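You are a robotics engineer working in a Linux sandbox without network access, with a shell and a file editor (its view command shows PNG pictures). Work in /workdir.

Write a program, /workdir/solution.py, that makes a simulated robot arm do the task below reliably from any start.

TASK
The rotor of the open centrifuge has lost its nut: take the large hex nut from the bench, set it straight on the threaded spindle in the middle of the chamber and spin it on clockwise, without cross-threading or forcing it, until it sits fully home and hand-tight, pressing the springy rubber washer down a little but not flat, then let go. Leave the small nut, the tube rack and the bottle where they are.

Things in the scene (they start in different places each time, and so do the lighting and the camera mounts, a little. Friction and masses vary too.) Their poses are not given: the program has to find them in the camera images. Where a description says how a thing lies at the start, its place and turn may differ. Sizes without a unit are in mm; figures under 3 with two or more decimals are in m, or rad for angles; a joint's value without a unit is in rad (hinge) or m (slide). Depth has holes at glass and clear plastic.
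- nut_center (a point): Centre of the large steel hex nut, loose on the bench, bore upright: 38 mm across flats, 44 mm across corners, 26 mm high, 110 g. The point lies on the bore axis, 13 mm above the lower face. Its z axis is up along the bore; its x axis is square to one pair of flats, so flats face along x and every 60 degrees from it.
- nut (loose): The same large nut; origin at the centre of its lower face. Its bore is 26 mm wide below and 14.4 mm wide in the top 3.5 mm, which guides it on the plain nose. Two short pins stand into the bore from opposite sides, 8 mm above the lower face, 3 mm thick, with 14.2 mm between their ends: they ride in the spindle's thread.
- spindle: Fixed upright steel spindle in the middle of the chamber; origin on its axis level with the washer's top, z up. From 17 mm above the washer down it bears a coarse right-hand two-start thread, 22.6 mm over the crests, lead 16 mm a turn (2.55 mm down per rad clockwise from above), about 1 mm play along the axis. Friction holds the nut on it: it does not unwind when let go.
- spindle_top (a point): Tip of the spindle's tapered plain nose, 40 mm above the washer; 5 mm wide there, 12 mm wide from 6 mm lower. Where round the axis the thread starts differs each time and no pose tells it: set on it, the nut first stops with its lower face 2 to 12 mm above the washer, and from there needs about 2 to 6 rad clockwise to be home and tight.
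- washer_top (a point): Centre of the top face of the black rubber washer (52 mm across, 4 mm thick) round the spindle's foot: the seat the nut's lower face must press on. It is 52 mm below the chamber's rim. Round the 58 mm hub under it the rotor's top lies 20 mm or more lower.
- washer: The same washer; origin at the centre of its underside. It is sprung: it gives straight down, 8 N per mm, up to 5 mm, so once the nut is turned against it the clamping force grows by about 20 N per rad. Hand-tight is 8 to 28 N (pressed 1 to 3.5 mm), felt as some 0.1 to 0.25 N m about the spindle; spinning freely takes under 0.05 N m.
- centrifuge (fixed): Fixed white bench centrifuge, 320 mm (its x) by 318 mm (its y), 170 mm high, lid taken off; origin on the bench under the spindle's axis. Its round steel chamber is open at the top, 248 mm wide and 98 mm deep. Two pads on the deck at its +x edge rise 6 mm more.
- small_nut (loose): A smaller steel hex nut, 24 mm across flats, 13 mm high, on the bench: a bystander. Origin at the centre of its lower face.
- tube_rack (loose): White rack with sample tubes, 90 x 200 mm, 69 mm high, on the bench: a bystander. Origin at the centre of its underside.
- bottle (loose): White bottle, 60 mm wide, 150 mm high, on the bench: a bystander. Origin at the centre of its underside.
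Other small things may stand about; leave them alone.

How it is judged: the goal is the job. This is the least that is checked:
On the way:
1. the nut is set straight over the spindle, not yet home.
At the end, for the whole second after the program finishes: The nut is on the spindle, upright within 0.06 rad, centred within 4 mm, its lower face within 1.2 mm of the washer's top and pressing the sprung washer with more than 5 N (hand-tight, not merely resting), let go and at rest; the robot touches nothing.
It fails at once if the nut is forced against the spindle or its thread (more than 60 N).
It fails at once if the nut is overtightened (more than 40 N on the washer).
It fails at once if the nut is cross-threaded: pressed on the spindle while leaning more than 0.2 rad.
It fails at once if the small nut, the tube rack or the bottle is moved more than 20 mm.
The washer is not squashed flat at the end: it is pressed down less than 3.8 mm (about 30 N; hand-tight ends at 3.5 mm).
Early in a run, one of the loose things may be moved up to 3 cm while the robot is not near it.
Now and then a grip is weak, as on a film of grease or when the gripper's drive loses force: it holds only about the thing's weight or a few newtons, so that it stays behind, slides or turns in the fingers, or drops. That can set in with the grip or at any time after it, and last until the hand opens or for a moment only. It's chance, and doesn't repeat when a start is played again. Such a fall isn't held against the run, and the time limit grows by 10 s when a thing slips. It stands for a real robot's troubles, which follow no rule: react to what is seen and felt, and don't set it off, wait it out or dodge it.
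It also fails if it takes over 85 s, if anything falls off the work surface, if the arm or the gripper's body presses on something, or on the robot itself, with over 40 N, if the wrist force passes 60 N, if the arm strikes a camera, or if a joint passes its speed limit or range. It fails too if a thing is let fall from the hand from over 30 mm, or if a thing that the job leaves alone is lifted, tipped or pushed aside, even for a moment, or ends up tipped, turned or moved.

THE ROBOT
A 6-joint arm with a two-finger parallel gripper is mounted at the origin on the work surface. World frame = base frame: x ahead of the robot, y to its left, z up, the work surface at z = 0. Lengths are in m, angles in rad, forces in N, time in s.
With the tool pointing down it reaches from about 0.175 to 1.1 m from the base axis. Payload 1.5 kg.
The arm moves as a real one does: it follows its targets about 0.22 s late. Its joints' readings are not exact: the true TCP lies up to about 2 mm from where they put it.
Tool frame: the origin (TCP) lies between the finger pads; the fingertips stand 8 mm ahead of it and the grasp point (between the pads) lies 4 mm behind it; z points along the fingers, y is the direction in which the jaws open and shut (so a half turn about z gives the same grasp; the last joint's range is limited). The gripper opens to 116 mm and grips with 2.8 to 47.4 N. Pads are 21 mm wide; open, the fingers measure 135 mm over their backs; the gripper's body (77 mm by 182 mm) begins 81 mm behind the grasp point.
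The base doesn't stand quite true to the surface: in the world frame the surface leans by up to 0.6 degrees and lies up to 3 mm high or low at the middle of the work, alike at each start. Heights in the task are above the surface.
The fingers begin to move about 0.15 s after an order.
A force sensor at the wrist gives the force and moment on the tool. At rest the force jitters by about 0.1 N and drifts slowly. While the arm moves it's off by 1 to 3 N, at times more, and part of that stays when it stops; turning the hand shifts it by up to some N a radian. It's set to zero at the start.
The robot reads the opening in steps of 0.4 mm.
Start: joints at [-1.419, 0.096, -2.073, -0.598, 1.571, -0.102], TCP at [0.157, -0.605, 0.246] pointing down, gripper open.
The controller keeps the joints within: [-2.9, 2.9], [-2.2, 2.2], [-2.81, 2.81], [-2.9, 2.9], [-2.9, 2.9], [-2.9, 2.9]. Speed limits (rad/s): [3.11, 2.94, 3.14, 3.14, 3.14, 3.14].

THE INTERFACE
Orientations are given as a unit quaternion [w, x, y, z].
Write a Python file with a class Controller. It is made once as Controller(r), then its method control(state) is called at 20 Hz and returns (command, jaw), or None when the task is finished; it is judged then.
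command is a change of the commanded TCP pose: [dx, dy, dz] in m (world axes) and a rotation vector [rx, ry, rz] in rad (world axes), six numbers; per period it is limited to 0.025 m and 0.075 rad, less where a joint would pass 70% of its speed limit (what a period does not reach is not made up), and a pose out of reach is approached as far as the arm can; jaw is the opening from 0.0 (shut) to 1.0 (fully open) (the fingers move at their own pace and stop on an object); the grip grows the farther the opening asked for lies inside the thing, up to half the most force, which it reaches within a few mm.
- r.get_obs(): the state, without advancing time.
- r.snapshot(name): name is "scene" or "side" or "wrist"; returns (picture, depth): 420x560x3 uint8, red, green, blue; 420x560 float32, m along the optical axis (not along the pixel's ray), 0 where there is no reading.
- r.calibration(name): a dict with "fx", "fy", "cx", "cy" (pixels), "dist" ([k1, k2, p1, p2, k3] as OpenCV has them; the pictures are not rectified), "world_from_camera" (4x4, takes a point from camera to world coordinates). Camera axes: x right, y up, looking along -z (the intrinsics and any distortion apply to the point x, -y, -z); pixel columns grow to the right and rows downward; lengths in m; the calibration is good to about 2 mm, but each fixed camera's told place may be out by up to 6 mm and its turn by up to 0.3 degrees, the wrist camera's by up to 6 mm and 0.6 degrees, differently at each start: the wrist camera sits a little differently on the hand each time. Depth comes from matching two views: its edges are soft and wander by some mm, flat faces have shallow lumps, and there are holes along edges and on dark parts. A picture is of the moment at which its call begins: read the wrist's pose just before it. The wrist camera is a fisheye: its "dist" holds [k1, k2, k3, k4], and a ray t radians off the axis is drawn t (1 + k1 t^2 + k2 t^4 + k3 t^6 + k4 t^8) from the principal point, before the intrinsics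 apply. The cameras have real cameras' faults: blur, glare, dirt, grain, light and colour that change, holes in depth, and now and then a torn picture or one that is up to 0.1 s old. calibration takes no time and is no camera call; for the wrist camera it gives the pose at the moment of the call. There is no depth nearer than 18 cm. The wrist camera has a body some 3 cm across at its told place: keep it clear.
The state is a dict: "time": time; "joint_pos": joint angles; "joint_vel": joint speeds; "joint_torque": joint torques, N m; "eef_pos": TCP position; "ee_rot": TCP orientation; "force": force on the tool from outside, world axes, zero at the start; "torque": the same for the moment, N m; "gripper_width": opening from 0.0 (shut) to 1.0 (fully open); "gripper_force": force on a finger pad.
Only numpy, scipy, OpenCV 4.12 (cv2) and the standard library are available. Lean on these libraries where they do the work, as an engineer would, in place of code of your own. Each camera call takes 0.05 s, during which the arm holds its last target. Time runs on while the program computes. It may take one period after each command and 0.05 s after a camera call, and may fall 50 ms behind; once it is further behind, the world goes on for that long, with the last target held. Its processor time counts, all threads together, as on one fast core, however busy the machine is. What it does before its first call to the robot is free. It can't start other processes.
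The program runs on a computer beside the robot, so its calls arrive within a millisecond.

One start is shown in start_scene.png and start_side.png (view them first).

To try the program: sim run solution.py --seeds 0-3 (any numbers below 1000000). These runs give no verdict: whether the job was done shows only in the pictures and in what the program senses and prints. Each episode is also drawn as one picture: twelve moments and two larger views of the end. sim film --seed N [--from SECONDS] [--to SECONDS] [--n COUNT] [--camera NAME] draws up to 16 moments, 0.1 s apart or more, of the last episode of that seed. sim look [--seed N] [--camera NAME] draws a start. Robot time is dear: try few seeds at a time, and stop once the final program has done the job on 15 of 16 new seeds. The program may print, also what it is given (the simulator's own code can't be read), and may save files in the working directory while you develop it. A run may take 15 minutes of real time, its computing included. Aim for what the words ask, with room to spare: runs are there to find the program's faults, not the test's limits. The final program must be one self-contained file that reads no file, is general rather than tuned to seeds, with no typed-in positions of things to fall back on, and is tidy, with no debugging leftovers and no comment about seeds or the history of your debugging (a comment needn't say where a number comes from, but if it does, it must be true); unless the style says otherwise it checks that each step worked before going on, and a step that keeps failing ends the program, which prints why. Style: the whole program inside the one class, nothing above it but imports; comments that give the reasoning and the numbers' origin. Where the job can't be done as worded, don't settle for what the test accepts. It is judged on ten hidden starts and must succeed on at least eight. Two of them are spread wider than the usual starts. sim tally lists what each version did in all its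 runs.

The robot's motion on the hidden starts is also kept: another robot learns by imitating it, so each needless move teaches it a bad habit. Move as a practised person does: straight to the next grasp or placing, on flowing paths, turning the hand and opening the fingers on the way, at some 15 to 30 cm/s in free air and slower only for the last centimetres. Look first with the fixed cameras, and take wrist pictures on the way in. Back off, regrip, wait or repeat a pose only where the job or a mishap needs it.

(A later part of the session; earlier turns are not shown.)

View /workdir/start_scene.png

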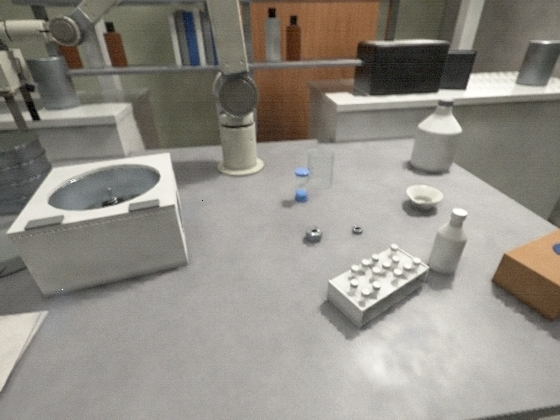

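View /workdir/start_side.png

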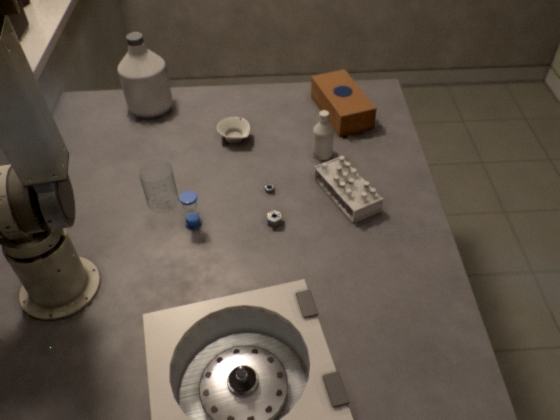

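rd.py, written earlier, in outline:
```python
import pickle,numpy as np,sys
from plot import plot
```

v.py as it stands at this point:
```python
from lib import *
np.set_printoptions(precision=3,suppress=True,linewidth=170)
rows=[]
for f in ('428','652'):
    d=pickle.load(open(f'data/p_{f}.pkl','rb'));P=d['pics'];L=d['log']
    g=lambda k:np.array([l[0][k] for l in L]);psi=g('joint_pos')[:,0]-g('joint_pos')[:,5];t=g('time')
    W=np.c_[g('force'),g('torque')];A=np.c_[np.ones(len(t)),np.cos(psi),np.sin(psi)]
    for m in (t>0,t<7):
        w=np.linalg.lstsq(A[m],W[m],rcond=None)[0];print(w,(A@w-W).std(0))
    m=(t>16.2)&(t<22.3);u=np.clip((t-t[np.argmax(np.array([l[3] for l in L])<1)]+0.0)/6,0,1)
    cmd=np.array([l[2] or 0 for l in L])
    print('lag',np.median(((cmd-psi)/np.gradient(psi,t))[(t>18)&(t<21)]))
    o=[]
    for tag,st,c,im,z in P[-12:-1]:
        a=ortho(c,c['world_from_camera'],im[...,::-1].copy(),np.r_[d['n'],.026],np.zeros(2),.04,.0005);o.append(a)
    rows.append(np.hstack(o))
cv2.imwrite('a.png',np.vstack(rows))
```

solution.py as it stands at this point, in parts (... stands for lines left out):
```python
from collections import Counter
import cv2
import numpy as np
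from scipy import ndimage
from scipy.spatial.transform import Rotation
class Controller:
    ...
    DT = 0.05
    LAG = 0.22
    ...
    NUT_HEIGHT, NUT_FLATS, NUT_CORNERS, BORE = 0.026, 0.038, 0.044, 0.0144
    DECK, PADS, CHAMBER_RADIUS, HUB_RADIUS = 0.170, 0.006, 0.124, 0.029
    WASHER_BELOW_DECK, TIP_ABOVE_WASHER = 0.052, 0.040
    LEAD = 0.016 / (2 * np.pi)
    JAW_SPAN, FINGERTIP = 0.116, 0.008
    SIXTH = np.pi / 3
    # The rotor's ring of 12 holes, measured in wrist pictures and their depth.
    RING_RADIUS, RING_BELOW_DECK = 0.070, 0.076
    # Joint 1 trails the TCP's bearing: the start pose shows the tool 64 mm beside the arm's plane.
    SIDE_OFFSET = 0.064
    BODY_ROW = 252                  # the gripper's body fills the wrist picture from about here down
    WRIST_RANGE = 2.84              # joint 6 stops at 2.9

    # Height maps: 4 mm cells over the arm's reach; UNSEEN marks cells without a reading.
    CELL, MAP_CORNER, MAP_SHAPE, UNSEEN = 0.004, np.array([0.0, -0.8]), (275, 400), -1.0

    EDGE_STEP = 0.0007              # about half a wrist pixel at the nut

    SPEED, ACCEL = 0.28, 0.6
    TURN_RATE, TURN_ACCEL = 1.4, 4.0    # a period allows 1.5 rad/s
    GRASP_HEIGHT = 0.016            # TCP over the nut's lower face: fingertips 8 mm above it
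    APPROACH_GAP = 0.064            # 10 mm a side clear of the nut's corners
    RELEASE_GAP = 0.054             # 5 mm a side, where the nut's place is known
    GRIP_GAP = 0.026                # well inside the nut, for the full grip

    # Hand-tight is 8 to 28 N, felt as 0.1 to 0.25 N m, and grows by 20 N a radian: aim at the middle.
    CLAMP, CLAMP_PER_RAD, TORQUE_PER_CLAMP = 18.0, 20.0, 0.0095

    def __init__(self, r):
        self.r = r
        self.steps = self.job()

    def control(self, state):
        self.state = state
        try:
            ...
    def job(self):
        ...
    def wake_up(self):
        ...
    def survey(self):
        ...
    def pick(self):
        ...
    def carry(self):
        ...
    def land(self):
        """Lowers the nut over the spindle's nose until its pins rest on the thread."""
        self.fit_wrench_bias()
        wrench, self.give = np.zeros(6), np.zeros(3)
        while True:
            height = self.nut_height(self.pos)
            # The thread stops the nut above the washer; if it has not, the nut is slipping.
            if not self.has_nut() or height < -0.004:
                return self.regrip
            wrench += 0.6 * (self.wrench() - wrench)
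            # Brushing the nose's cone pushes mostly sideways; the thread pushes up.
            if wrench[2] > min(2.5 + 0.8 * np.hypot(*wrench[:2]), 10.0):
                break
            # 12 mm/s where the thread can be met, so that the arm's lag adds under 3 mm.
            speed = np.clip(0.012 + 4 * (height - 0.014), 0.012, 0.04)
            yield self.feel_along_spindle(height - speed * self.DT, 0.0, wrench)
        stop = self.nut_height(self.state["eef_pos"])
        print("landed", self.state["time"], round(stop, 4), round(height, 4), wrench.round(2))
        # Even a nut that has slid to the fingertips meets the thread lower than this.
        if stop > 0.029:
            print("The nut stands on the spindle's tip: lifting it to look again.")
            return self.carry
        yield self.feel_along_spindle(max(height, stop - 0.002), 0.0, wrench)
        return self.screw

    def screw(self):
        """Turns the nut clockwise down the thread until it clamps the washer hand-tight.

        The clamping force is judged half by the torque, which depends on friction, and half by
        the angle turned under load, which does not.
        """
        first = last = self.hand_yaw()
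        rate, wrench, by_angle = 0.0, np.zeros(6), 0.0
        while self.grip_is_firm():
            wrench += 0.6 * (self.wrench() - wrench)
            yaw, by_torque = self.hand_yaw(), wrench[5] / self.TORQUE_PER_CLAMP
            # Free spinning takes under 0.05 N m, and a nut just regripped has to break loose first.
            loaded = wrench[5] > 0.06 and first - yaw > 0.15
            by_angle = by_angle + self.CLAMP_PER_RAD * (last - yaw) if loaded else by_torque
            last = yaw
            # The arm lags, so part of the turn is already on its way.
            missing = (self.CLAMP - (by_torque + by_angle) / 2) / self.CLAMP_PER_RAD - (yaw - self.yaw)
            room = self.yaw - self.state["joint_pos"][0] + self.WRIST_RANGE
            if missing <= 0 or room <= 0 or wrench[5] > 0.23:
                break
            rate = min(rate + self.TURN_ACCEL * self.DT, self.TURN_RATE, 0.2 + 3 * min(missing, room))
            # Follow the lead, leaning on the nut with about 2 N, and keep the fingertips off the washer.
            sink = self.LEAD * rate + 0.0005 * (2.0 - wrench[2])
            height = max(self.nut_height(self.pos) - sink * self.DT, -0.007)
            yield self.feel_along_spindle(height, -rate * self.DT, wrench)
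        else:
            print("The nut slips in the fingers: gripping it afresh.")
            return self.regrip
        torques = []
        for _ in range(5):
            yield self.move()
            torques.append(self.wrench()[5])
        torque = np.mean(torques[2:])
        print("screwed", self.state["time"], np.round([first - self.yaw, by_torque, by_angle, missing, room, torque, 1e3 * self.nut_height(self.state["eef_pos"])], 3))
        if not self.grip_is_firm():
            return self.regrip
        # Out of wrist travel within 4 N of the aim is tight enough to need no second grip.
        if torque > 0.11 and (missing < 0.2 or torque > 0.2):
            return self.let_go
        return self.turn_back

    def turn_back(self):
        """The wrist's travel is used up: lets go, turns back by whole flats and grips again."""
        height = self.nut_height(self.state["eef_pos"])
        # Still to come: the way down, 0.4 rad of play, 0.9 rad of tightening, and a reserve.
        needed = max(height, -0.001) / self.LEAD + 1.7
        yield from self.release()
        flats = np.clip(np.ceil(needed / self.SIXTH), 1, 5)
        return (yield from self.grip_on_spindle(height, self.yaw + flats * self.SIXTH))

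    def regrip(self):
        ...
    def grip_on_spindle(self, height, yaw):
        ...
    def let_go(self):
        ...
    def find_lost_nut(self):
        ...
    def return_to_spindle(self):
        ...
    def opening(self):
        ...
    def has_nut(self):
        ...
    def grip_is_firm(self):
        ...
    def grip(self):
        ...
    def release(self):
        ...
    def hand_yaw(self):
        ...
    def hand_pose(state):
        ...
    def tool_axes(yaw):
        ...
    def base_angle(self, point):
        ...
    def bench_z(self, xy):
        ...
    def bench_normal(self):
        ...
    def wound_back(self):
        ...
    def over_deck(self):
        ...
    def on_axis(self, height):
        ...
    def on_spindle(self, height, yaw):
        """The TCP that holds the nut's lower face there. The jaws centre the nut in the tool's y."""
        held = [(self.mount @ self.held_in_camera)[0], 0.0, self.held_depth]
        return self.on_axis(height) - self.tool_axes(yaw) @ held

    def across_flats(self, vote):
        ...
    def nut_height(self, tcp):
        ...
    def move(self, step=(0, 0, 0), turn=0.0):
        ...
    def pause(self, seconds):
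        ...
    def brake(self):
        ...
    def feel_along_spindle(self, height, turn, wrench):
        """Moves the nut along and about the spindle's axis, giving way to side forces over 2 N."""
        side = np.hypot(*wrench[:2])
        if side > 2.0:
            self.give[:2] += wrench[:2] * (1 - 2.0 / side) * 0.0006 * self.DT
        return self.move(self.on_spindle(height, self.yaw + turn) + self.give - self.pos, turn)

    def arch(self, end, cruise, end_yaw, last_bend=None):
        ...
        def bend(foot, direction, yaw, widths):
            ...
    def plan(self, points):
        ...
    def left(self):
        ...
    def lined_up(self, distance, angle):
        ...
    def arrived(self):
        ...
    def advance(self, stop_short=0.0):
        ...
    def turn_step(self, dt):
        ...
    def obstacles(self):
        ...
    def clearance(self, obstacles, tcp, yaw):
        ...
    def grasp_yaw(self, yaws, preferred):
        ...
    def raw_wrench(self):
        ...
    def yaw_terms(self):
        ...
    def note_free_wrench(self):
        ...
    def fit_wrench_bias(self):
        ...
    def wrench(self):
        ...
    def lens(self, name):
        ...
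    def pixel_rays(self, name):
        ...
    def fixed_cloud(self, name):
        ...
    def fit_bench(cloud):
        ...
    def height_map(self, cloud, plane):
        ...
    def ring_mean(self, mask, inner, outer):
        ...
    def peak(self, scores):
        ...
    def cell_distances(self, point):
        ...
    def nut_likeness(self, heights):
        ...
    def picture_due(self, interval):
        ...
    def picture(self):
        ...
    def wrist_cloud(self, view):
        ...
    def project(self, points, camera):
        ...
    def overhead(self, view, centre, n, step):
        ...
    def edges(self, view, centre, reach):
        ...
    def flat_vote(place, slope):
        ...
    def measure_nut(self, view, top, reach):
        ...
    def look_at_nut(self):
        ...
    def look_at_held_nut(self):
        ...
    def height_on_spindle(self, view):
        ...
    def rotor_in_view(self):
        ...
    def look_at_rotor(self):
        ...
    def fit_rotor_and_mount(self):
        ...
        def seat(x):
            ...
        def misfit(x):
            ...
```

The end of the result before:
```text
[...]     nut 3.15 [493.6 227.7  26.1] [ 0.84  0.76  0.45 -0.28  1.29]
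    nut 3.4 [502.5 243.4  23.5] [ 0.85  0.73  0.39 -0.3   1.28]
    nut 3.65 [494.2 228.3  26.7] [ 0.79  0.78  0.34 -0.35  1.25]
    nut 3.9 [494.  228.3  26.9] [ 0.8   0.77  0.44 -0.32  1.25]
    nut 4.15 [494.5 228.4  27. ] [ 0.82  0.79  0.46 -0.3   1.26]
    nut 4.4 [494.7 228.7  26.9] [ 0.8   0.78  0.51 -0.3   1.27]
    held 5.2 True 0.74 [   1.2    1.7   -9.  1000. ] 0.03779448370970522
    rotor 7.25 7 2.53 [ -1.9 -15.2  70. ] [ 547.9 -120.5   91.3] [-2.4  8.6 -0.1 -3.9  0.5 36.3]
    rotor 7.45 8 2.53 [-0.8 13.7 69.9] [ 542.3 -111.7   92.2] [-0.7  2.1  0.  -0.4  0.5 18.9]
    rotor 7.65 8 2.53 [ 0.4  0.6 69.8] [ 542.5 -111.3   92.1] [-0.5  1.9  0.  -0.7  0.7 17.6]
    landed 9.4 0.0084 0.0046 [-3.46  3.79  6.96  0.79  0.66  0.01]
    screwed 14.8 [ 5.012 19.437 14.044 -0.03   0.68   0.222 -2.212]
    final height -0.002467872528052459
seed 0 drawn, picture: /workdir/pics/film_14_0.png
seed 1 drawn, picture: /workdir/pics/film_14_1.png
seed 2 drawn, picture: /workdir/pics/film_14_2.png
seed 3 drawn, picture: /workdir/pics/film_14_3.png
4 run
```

```bash
cd /workdir; python3 rd.py 14438 s a.png; echo; python3 rd.py 94472 s b.png; echo;  python3 rd.py 14929 s c.png
```

View /workdir/a.png

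View /workdir/b.png

View /workdir/c.png

```text
0.0 ['pick']; 4.85 ['pick', 'pause']; 4.95 ['pick', 'grip']; 5.35 ['carry']; 7.95 ['land']; 9.85 ['screw']; 14.65 ['turn_back', 'release']; 14.95 ['turn_back', 'grip_on_spindle']; 16.85 ['turn_back', 'grip_on_spindle', 'pause']; 16.95 ['turn_back', 'grip_on_spindle', 'grip']; 17.3 ['screw']; 17.95 ['let_go', 'release']; 18.25 ['let_go']; 19.0 ['let_go', 'pause']; 19.15 []; 
0.0 ['pick']; 4.7 ['pick', 'pause']; 4.8 ['pick', 'grip']; 5.2 ['carry']; 7.75 ['land']; 9.45 ['screw']; 14.8 ['let_go', 'release']; 15.1 ['let_go']; 15.85 ['let_go', 'pause']; 16.0 []; 
0.0 ['pick']; 5.75 ['pick', 'pause']; 5.85 ['pick', 'grip']; 6.25 ['carry']; 8.9 ['land']; 10.8 ['screw']; 14.95 ['let_go', 'release']; 15.25 ['let_go']; 16.0 ['let_go', 'pause']; 16.15 [];
```

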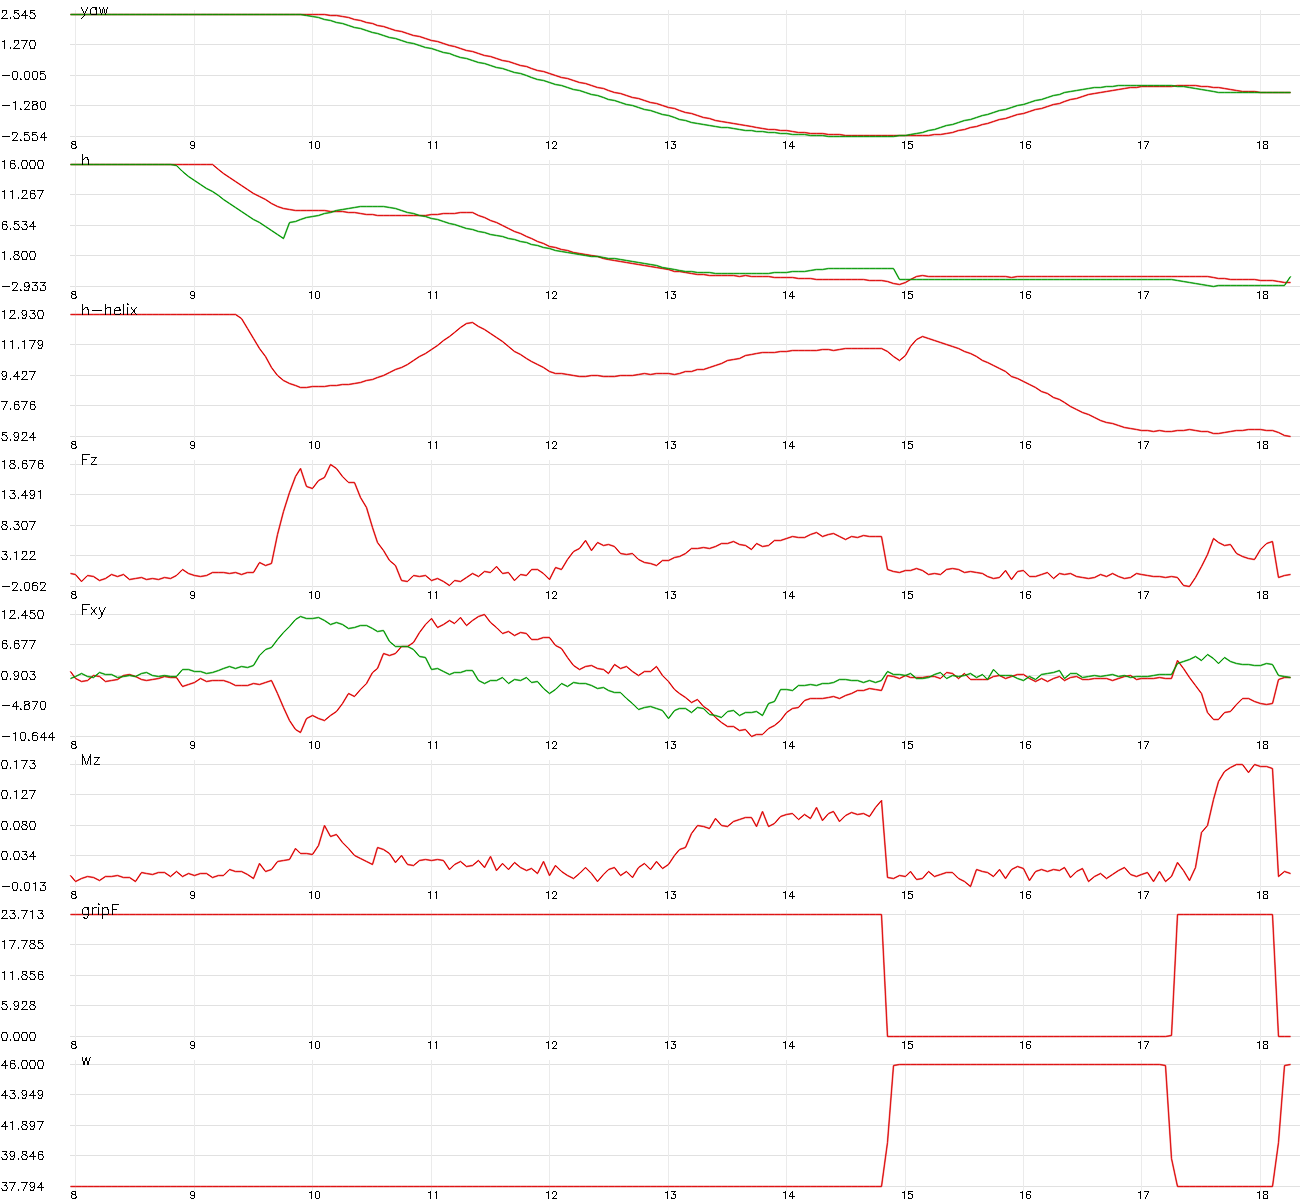

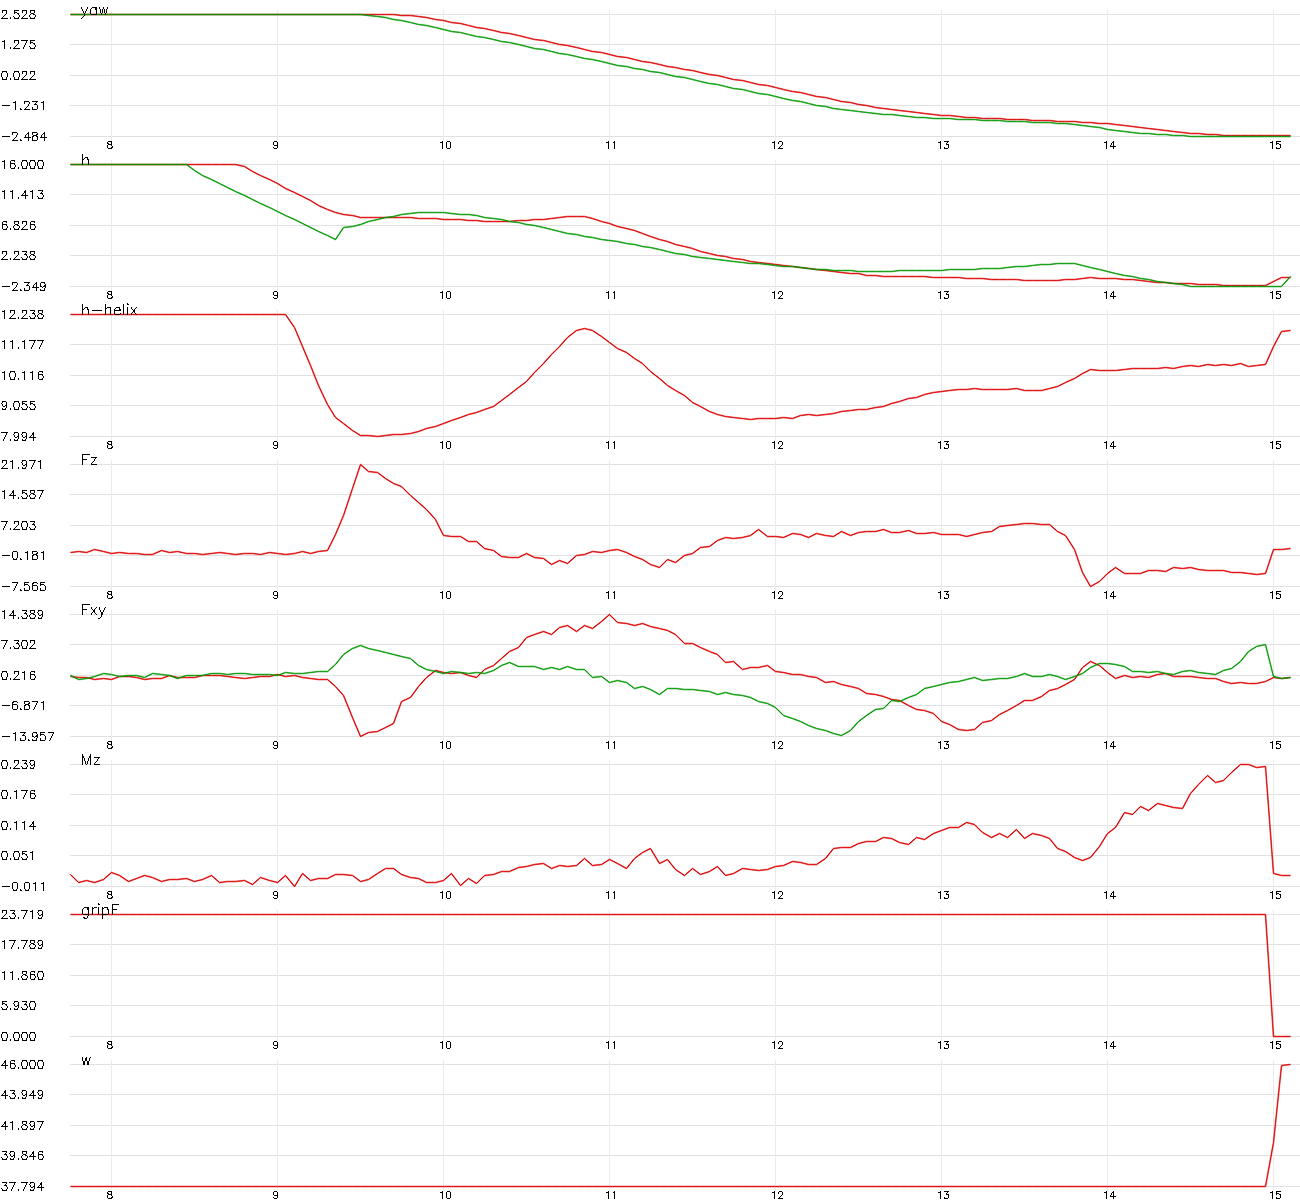

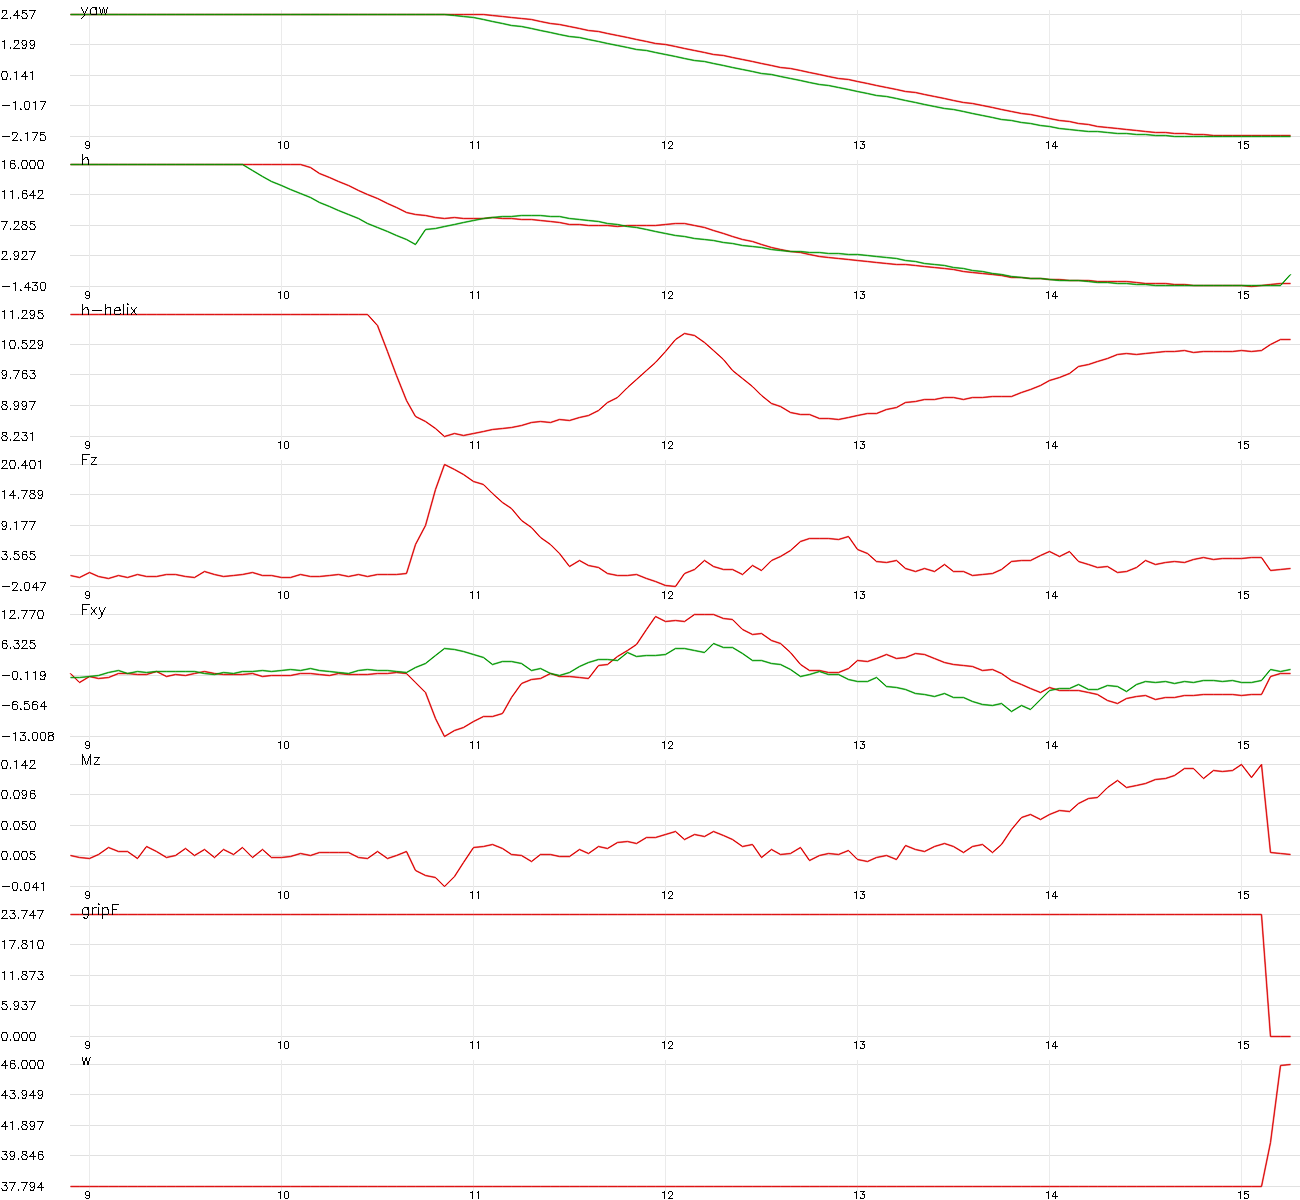

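```bash
cd /workdir; cat > v.py <<'E'
from rd import *
from scipy.spatial.transform import Rotation as Rot
for n,fn in((14438,'a.png'),(94472,'b.png')):
    S=[r for r in load(n) if r[0]=='step'];k=[i for i,s in enumerate(S) if 'land' in s[2]['ph']][0];S=S[k:k+140]
    g=lambda k:np.array([s[1][k] for s in S]);e=lambda k:np.array([s[2][k] for s in S]);t=g('time');w=e('w')
    yaw=g('joint_pos')[:,0]-g('joint_pos')[:,5];p0=e('pos')[5]
    ft=np.c_[w[:,0]*np.cos(yaw)+w[:,1]*np.sin(yaw),w[:,0]*np.sin(yaw)-w[:,1]*np.cos(yaw)]
    zax=Rot.from_quat(g('ee_rot'),scalar_first=True).as_matrix()[:,:2,2]
    plot(t,[('x act,cmd',np.c_[g('eef_pos')[:,0]-p0[0],e('pos')[:,0]-p0[0]]*1e3),('y',np.c_[g('eef_pos')[:,1]-p0[1],e('pos')[:,1]-p0[1]]*1e3),('F',w[:,:3]),('Ftool',ft),('tilt',zax*1e3),('dq',(g('joint_pos')-g('joint_pos')[40])[:,:5].clip(-.02,.02)*1e3)],fn,W=1300,h=170)
E
python3 v.py
```

View /workdir/a.png

View /workdir/b.png

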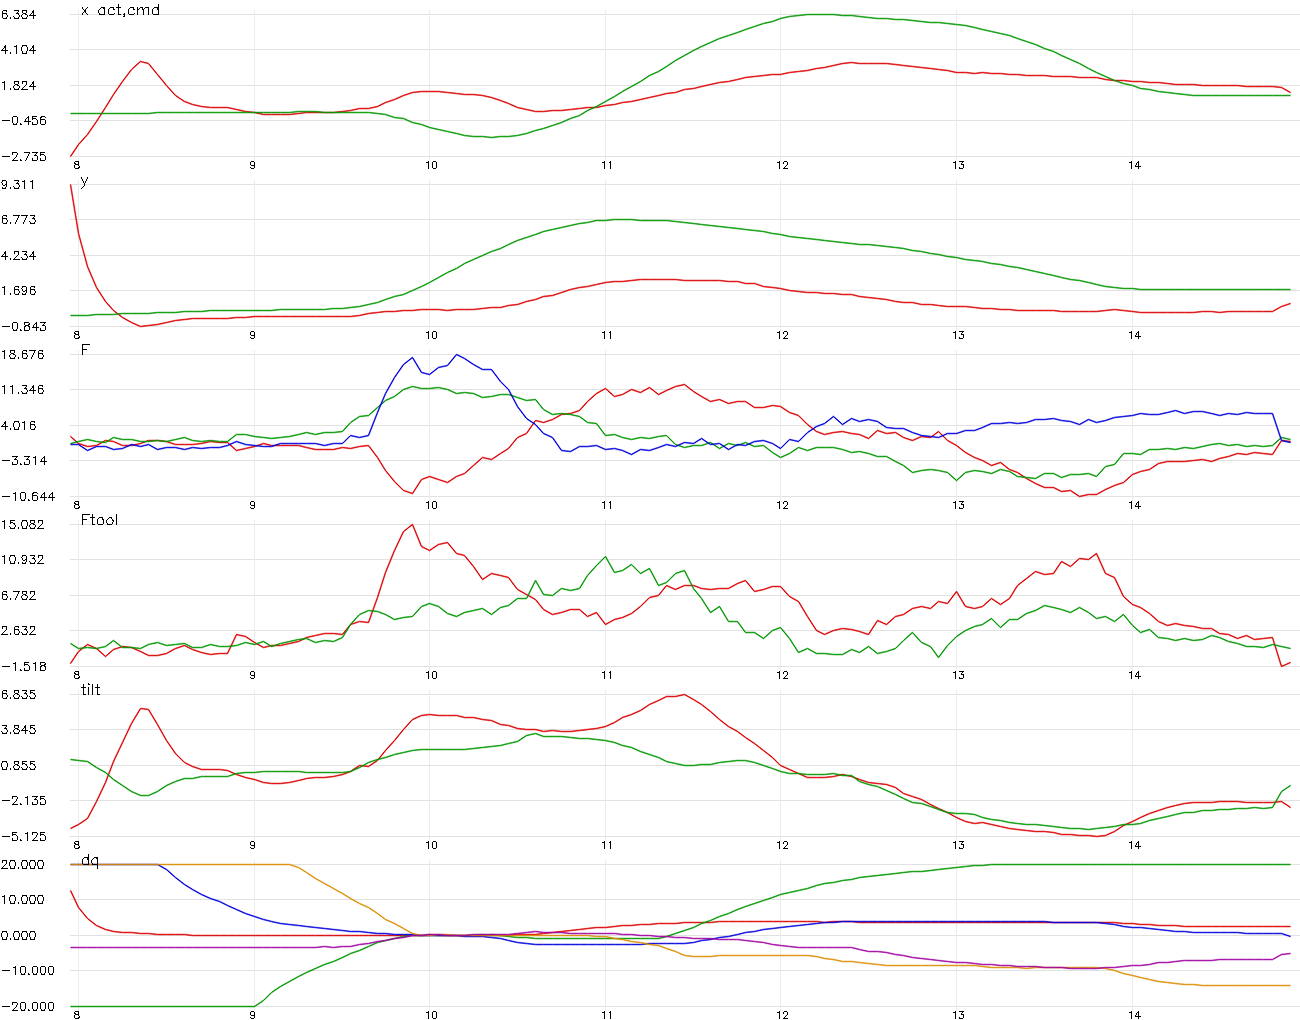

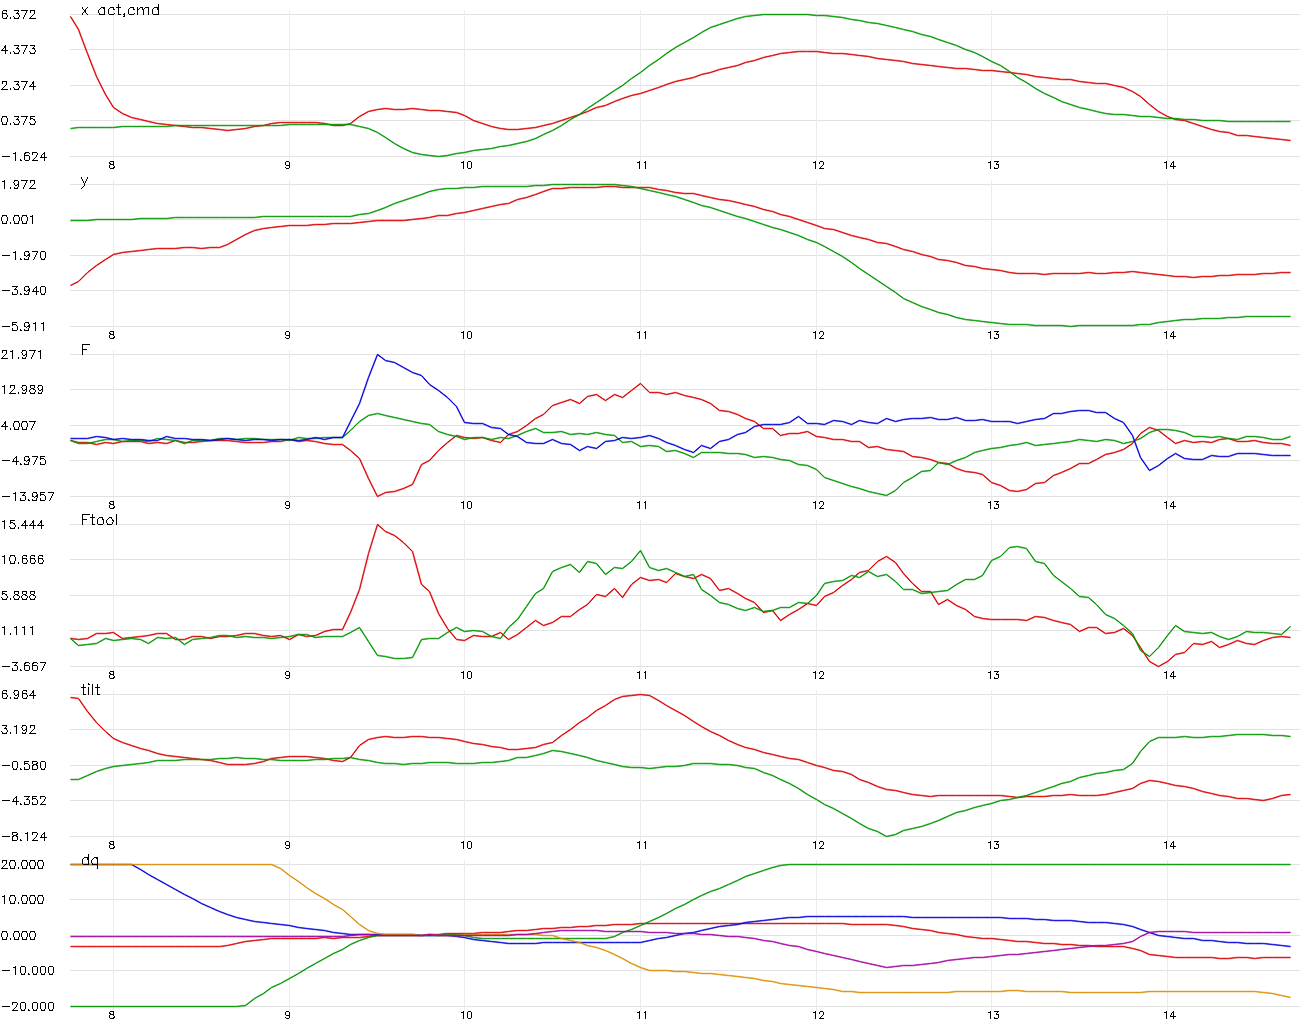

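```bash
cd /workdir; cat > ed.py <<'E'
s=open('solution.py').read()
def cut(a,b,new):
    global s
    i=s.index(a);j=s.index(b,i) if b else len(s);s=s[:i]+new+s[j:]
def rep(a,b):
    global s
    assert s.count(a)==1,(s.count(a),a)
    s=s.replace(a,b)
def save(): open('solution.py','w').write(s)
E
python3 - <<'E'
from ed import *
cut("    # Hand-tight is 8","\n    def __init__","""    # Hand-tight is felt as 0.1 to 0.25 N m: aim at the middle. That span is 20 N, about a radian.
    TIGHT, TIGHT_ENOUGH, TORQUE_PER_RAD = 0.18, 0.135, 0.2
""")
rep("2.5 + 0.8 * np.hypot","2.0 + 0.8 * np.hypot")
cut("            # 12 mm/s where","            yield self.feel","""            # 6 mm/s where the thread can be met, so that the arm's lag adds little force.
            speed = np.clip(0.006 + 4 * (height - 0.013), 0.006, 0.04)
""")
rep("        yield self.feel_along_spindle(max(height, stop - 0.002), 0.0, wrench)\n","        yield self.feel_along_spindle(max(height, stop - 0.0015), 0.0, wrench)\n")
cut("    def screw(self):","    def turn_back",'''    def screw(self):
        """Turns the nut clockwise down the thread until the torque says hand-tight."""
        first, rate, wrench = self.yaw, 0.0, np.zeros(6)
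        while True:
            if not self.grip_is_firm():
                return self.regrip
            wrench += 0.6 * (self.wrench() - wrench)
            # The arm lags, so part of the turn still wanted is already on its way.
            missing = (self.TIGHT - wrench[5]) / self.TORQUE_PER_RAD - (self.hand_yaw() - self.yaw)
            room = self.yaw - self.state["joint_pos"][0] + self.WRIST_RANGE
            if min(missing, room) <= 0:
                break
            rate = min(rate + 2.5 * self.DT, self.TURN_RATE, 0.2 + 3 * min(missing, room))
            # Follow the lead, resting lightly on the thread. Never back up: the joints stick when
            # they reverse. The floor keeps the fingertips off the washer.
            sink = max(self.LEAD * rate + 0.0004 * (1.0 - wrench[2]), 0.0)
            height = max(self.nut_height(self.pos) - sink * self.DT, -0.007)
            yield self.feel_along_spindle(height, -rate * self.DT, wrench)
        torques = []
        for _ in range(5):
            yield self.move()
            torques.append(self.wrench()[5])
        torque = np.mean(torques[2:])
        print("screwed", self.state["time"], np.round([first - self.yaw, missing, room, torque, 1e3 * self.nut_height(self.state["eef_pos"])], 3))
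        if not self.grip_is_firm():
            return self.regrip
        if torque > self.TIGHT_ENOUGH:
            return self.let_go
        return self.screw if room > 0.2 else self.turn_back

''')
rep("0.0006 * self.DT","0.0 * self.DT")
rep("held = [(self.mount @ self.held_in_camera)[0], 0.0, self.held_depth]","held = np.r_[(self.mount @ self.held_in_camera)[:2], self.held_depth]")
rep('''holds the nut's lower face there. The jaws centre the nut in the tool's y."""''','''holds the nut's lower face there."""''')
rep("WRIST_RANGE = 2.84","WRIST_RANGE = 2.86")
save()
E
sed -i '1i np.set_printoptions(suppress=True)' dev_tail.py
cp dev_tail.py dev_tail_pics.py; cat >> dev_tail_pics.py <<'E'
    def feel_along_spindle(s,h,turn,w):
        if turn and s.picture_due(0.7): s.picture()
        return _Base.feel_along_spindle(s,h,turn,w)
E
cat solution.py dev_tail_pics.py > dev.py; sim run dev.py --seeds 1,3 | grep -v "^    nut\|rotor [0-3]"
```

```text
seed 1: ran (17.8 s)
  peaks (forces smoothed over 0.04 s; joint_speed as a share of its limit): {'wrist_N': 14.03, 'joint_speed': 0.45}
  printed:
    log logs/14438.pkl
    held 5.35 True 0.72 [   0.4   -0.9   -8.6 1000. ] 0.03779448370970522
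    rotor 7.65 5 2.57 [-2.4 -2.1 70.4] [ 646.2 -133.5   89.2] [ 2.2  5.4  0.1 -0.9 -0.2 24.3]
    rotor 7.85 7 2.57 [ 0.2  0.3 70.2] [ 646.3 -133.3   89.1] [ 2.2  5.3  0.1 -0.9 -0.2 24. ]
    landed 10.3 0.0091 0.0061 [-3.76  5.57  8.02  1.14  0.93  0.01]
    screwed 15.25 [ 5.345 -0.058  0.382  0.178 -2.429]
    final height -0.0019356828667523585
seed 3: ran (19.45 s)
  peaks (forces smoothed over 0.04 s; joint_speed as a share of its limit): {'wrist_N': 19.23, 'joint_speed': 0.61}
  printed:
    log logs/94472.pkl
    held 5.65 True 0.74 [  -0.2    1.7   -8.6 1000. ] 0.03779448370970522
    rotor 7.7 5 2.4 [-3.1 -1.  70.1] [ 542.6 -111.    92.2] [-0.3  2.   0.  -0.3  0.9 17.3]
    rotor 7.9 8 2.51 [-0.2  0.1 69.8] [ 542.5 -111.1   92.2] [-0.3  1.9  0.  -0.4  0.7 17.9]
    screwed 16.9 [ 1.492 -0.021  3.824  0.184  5.639]
    final height -0.002200349954325817
seed 1 drawn, picture: /workdir/pics/film_16_1.png
seed 3 drawn, picture: /workdir/pics/film_16_3.png
2 run
```

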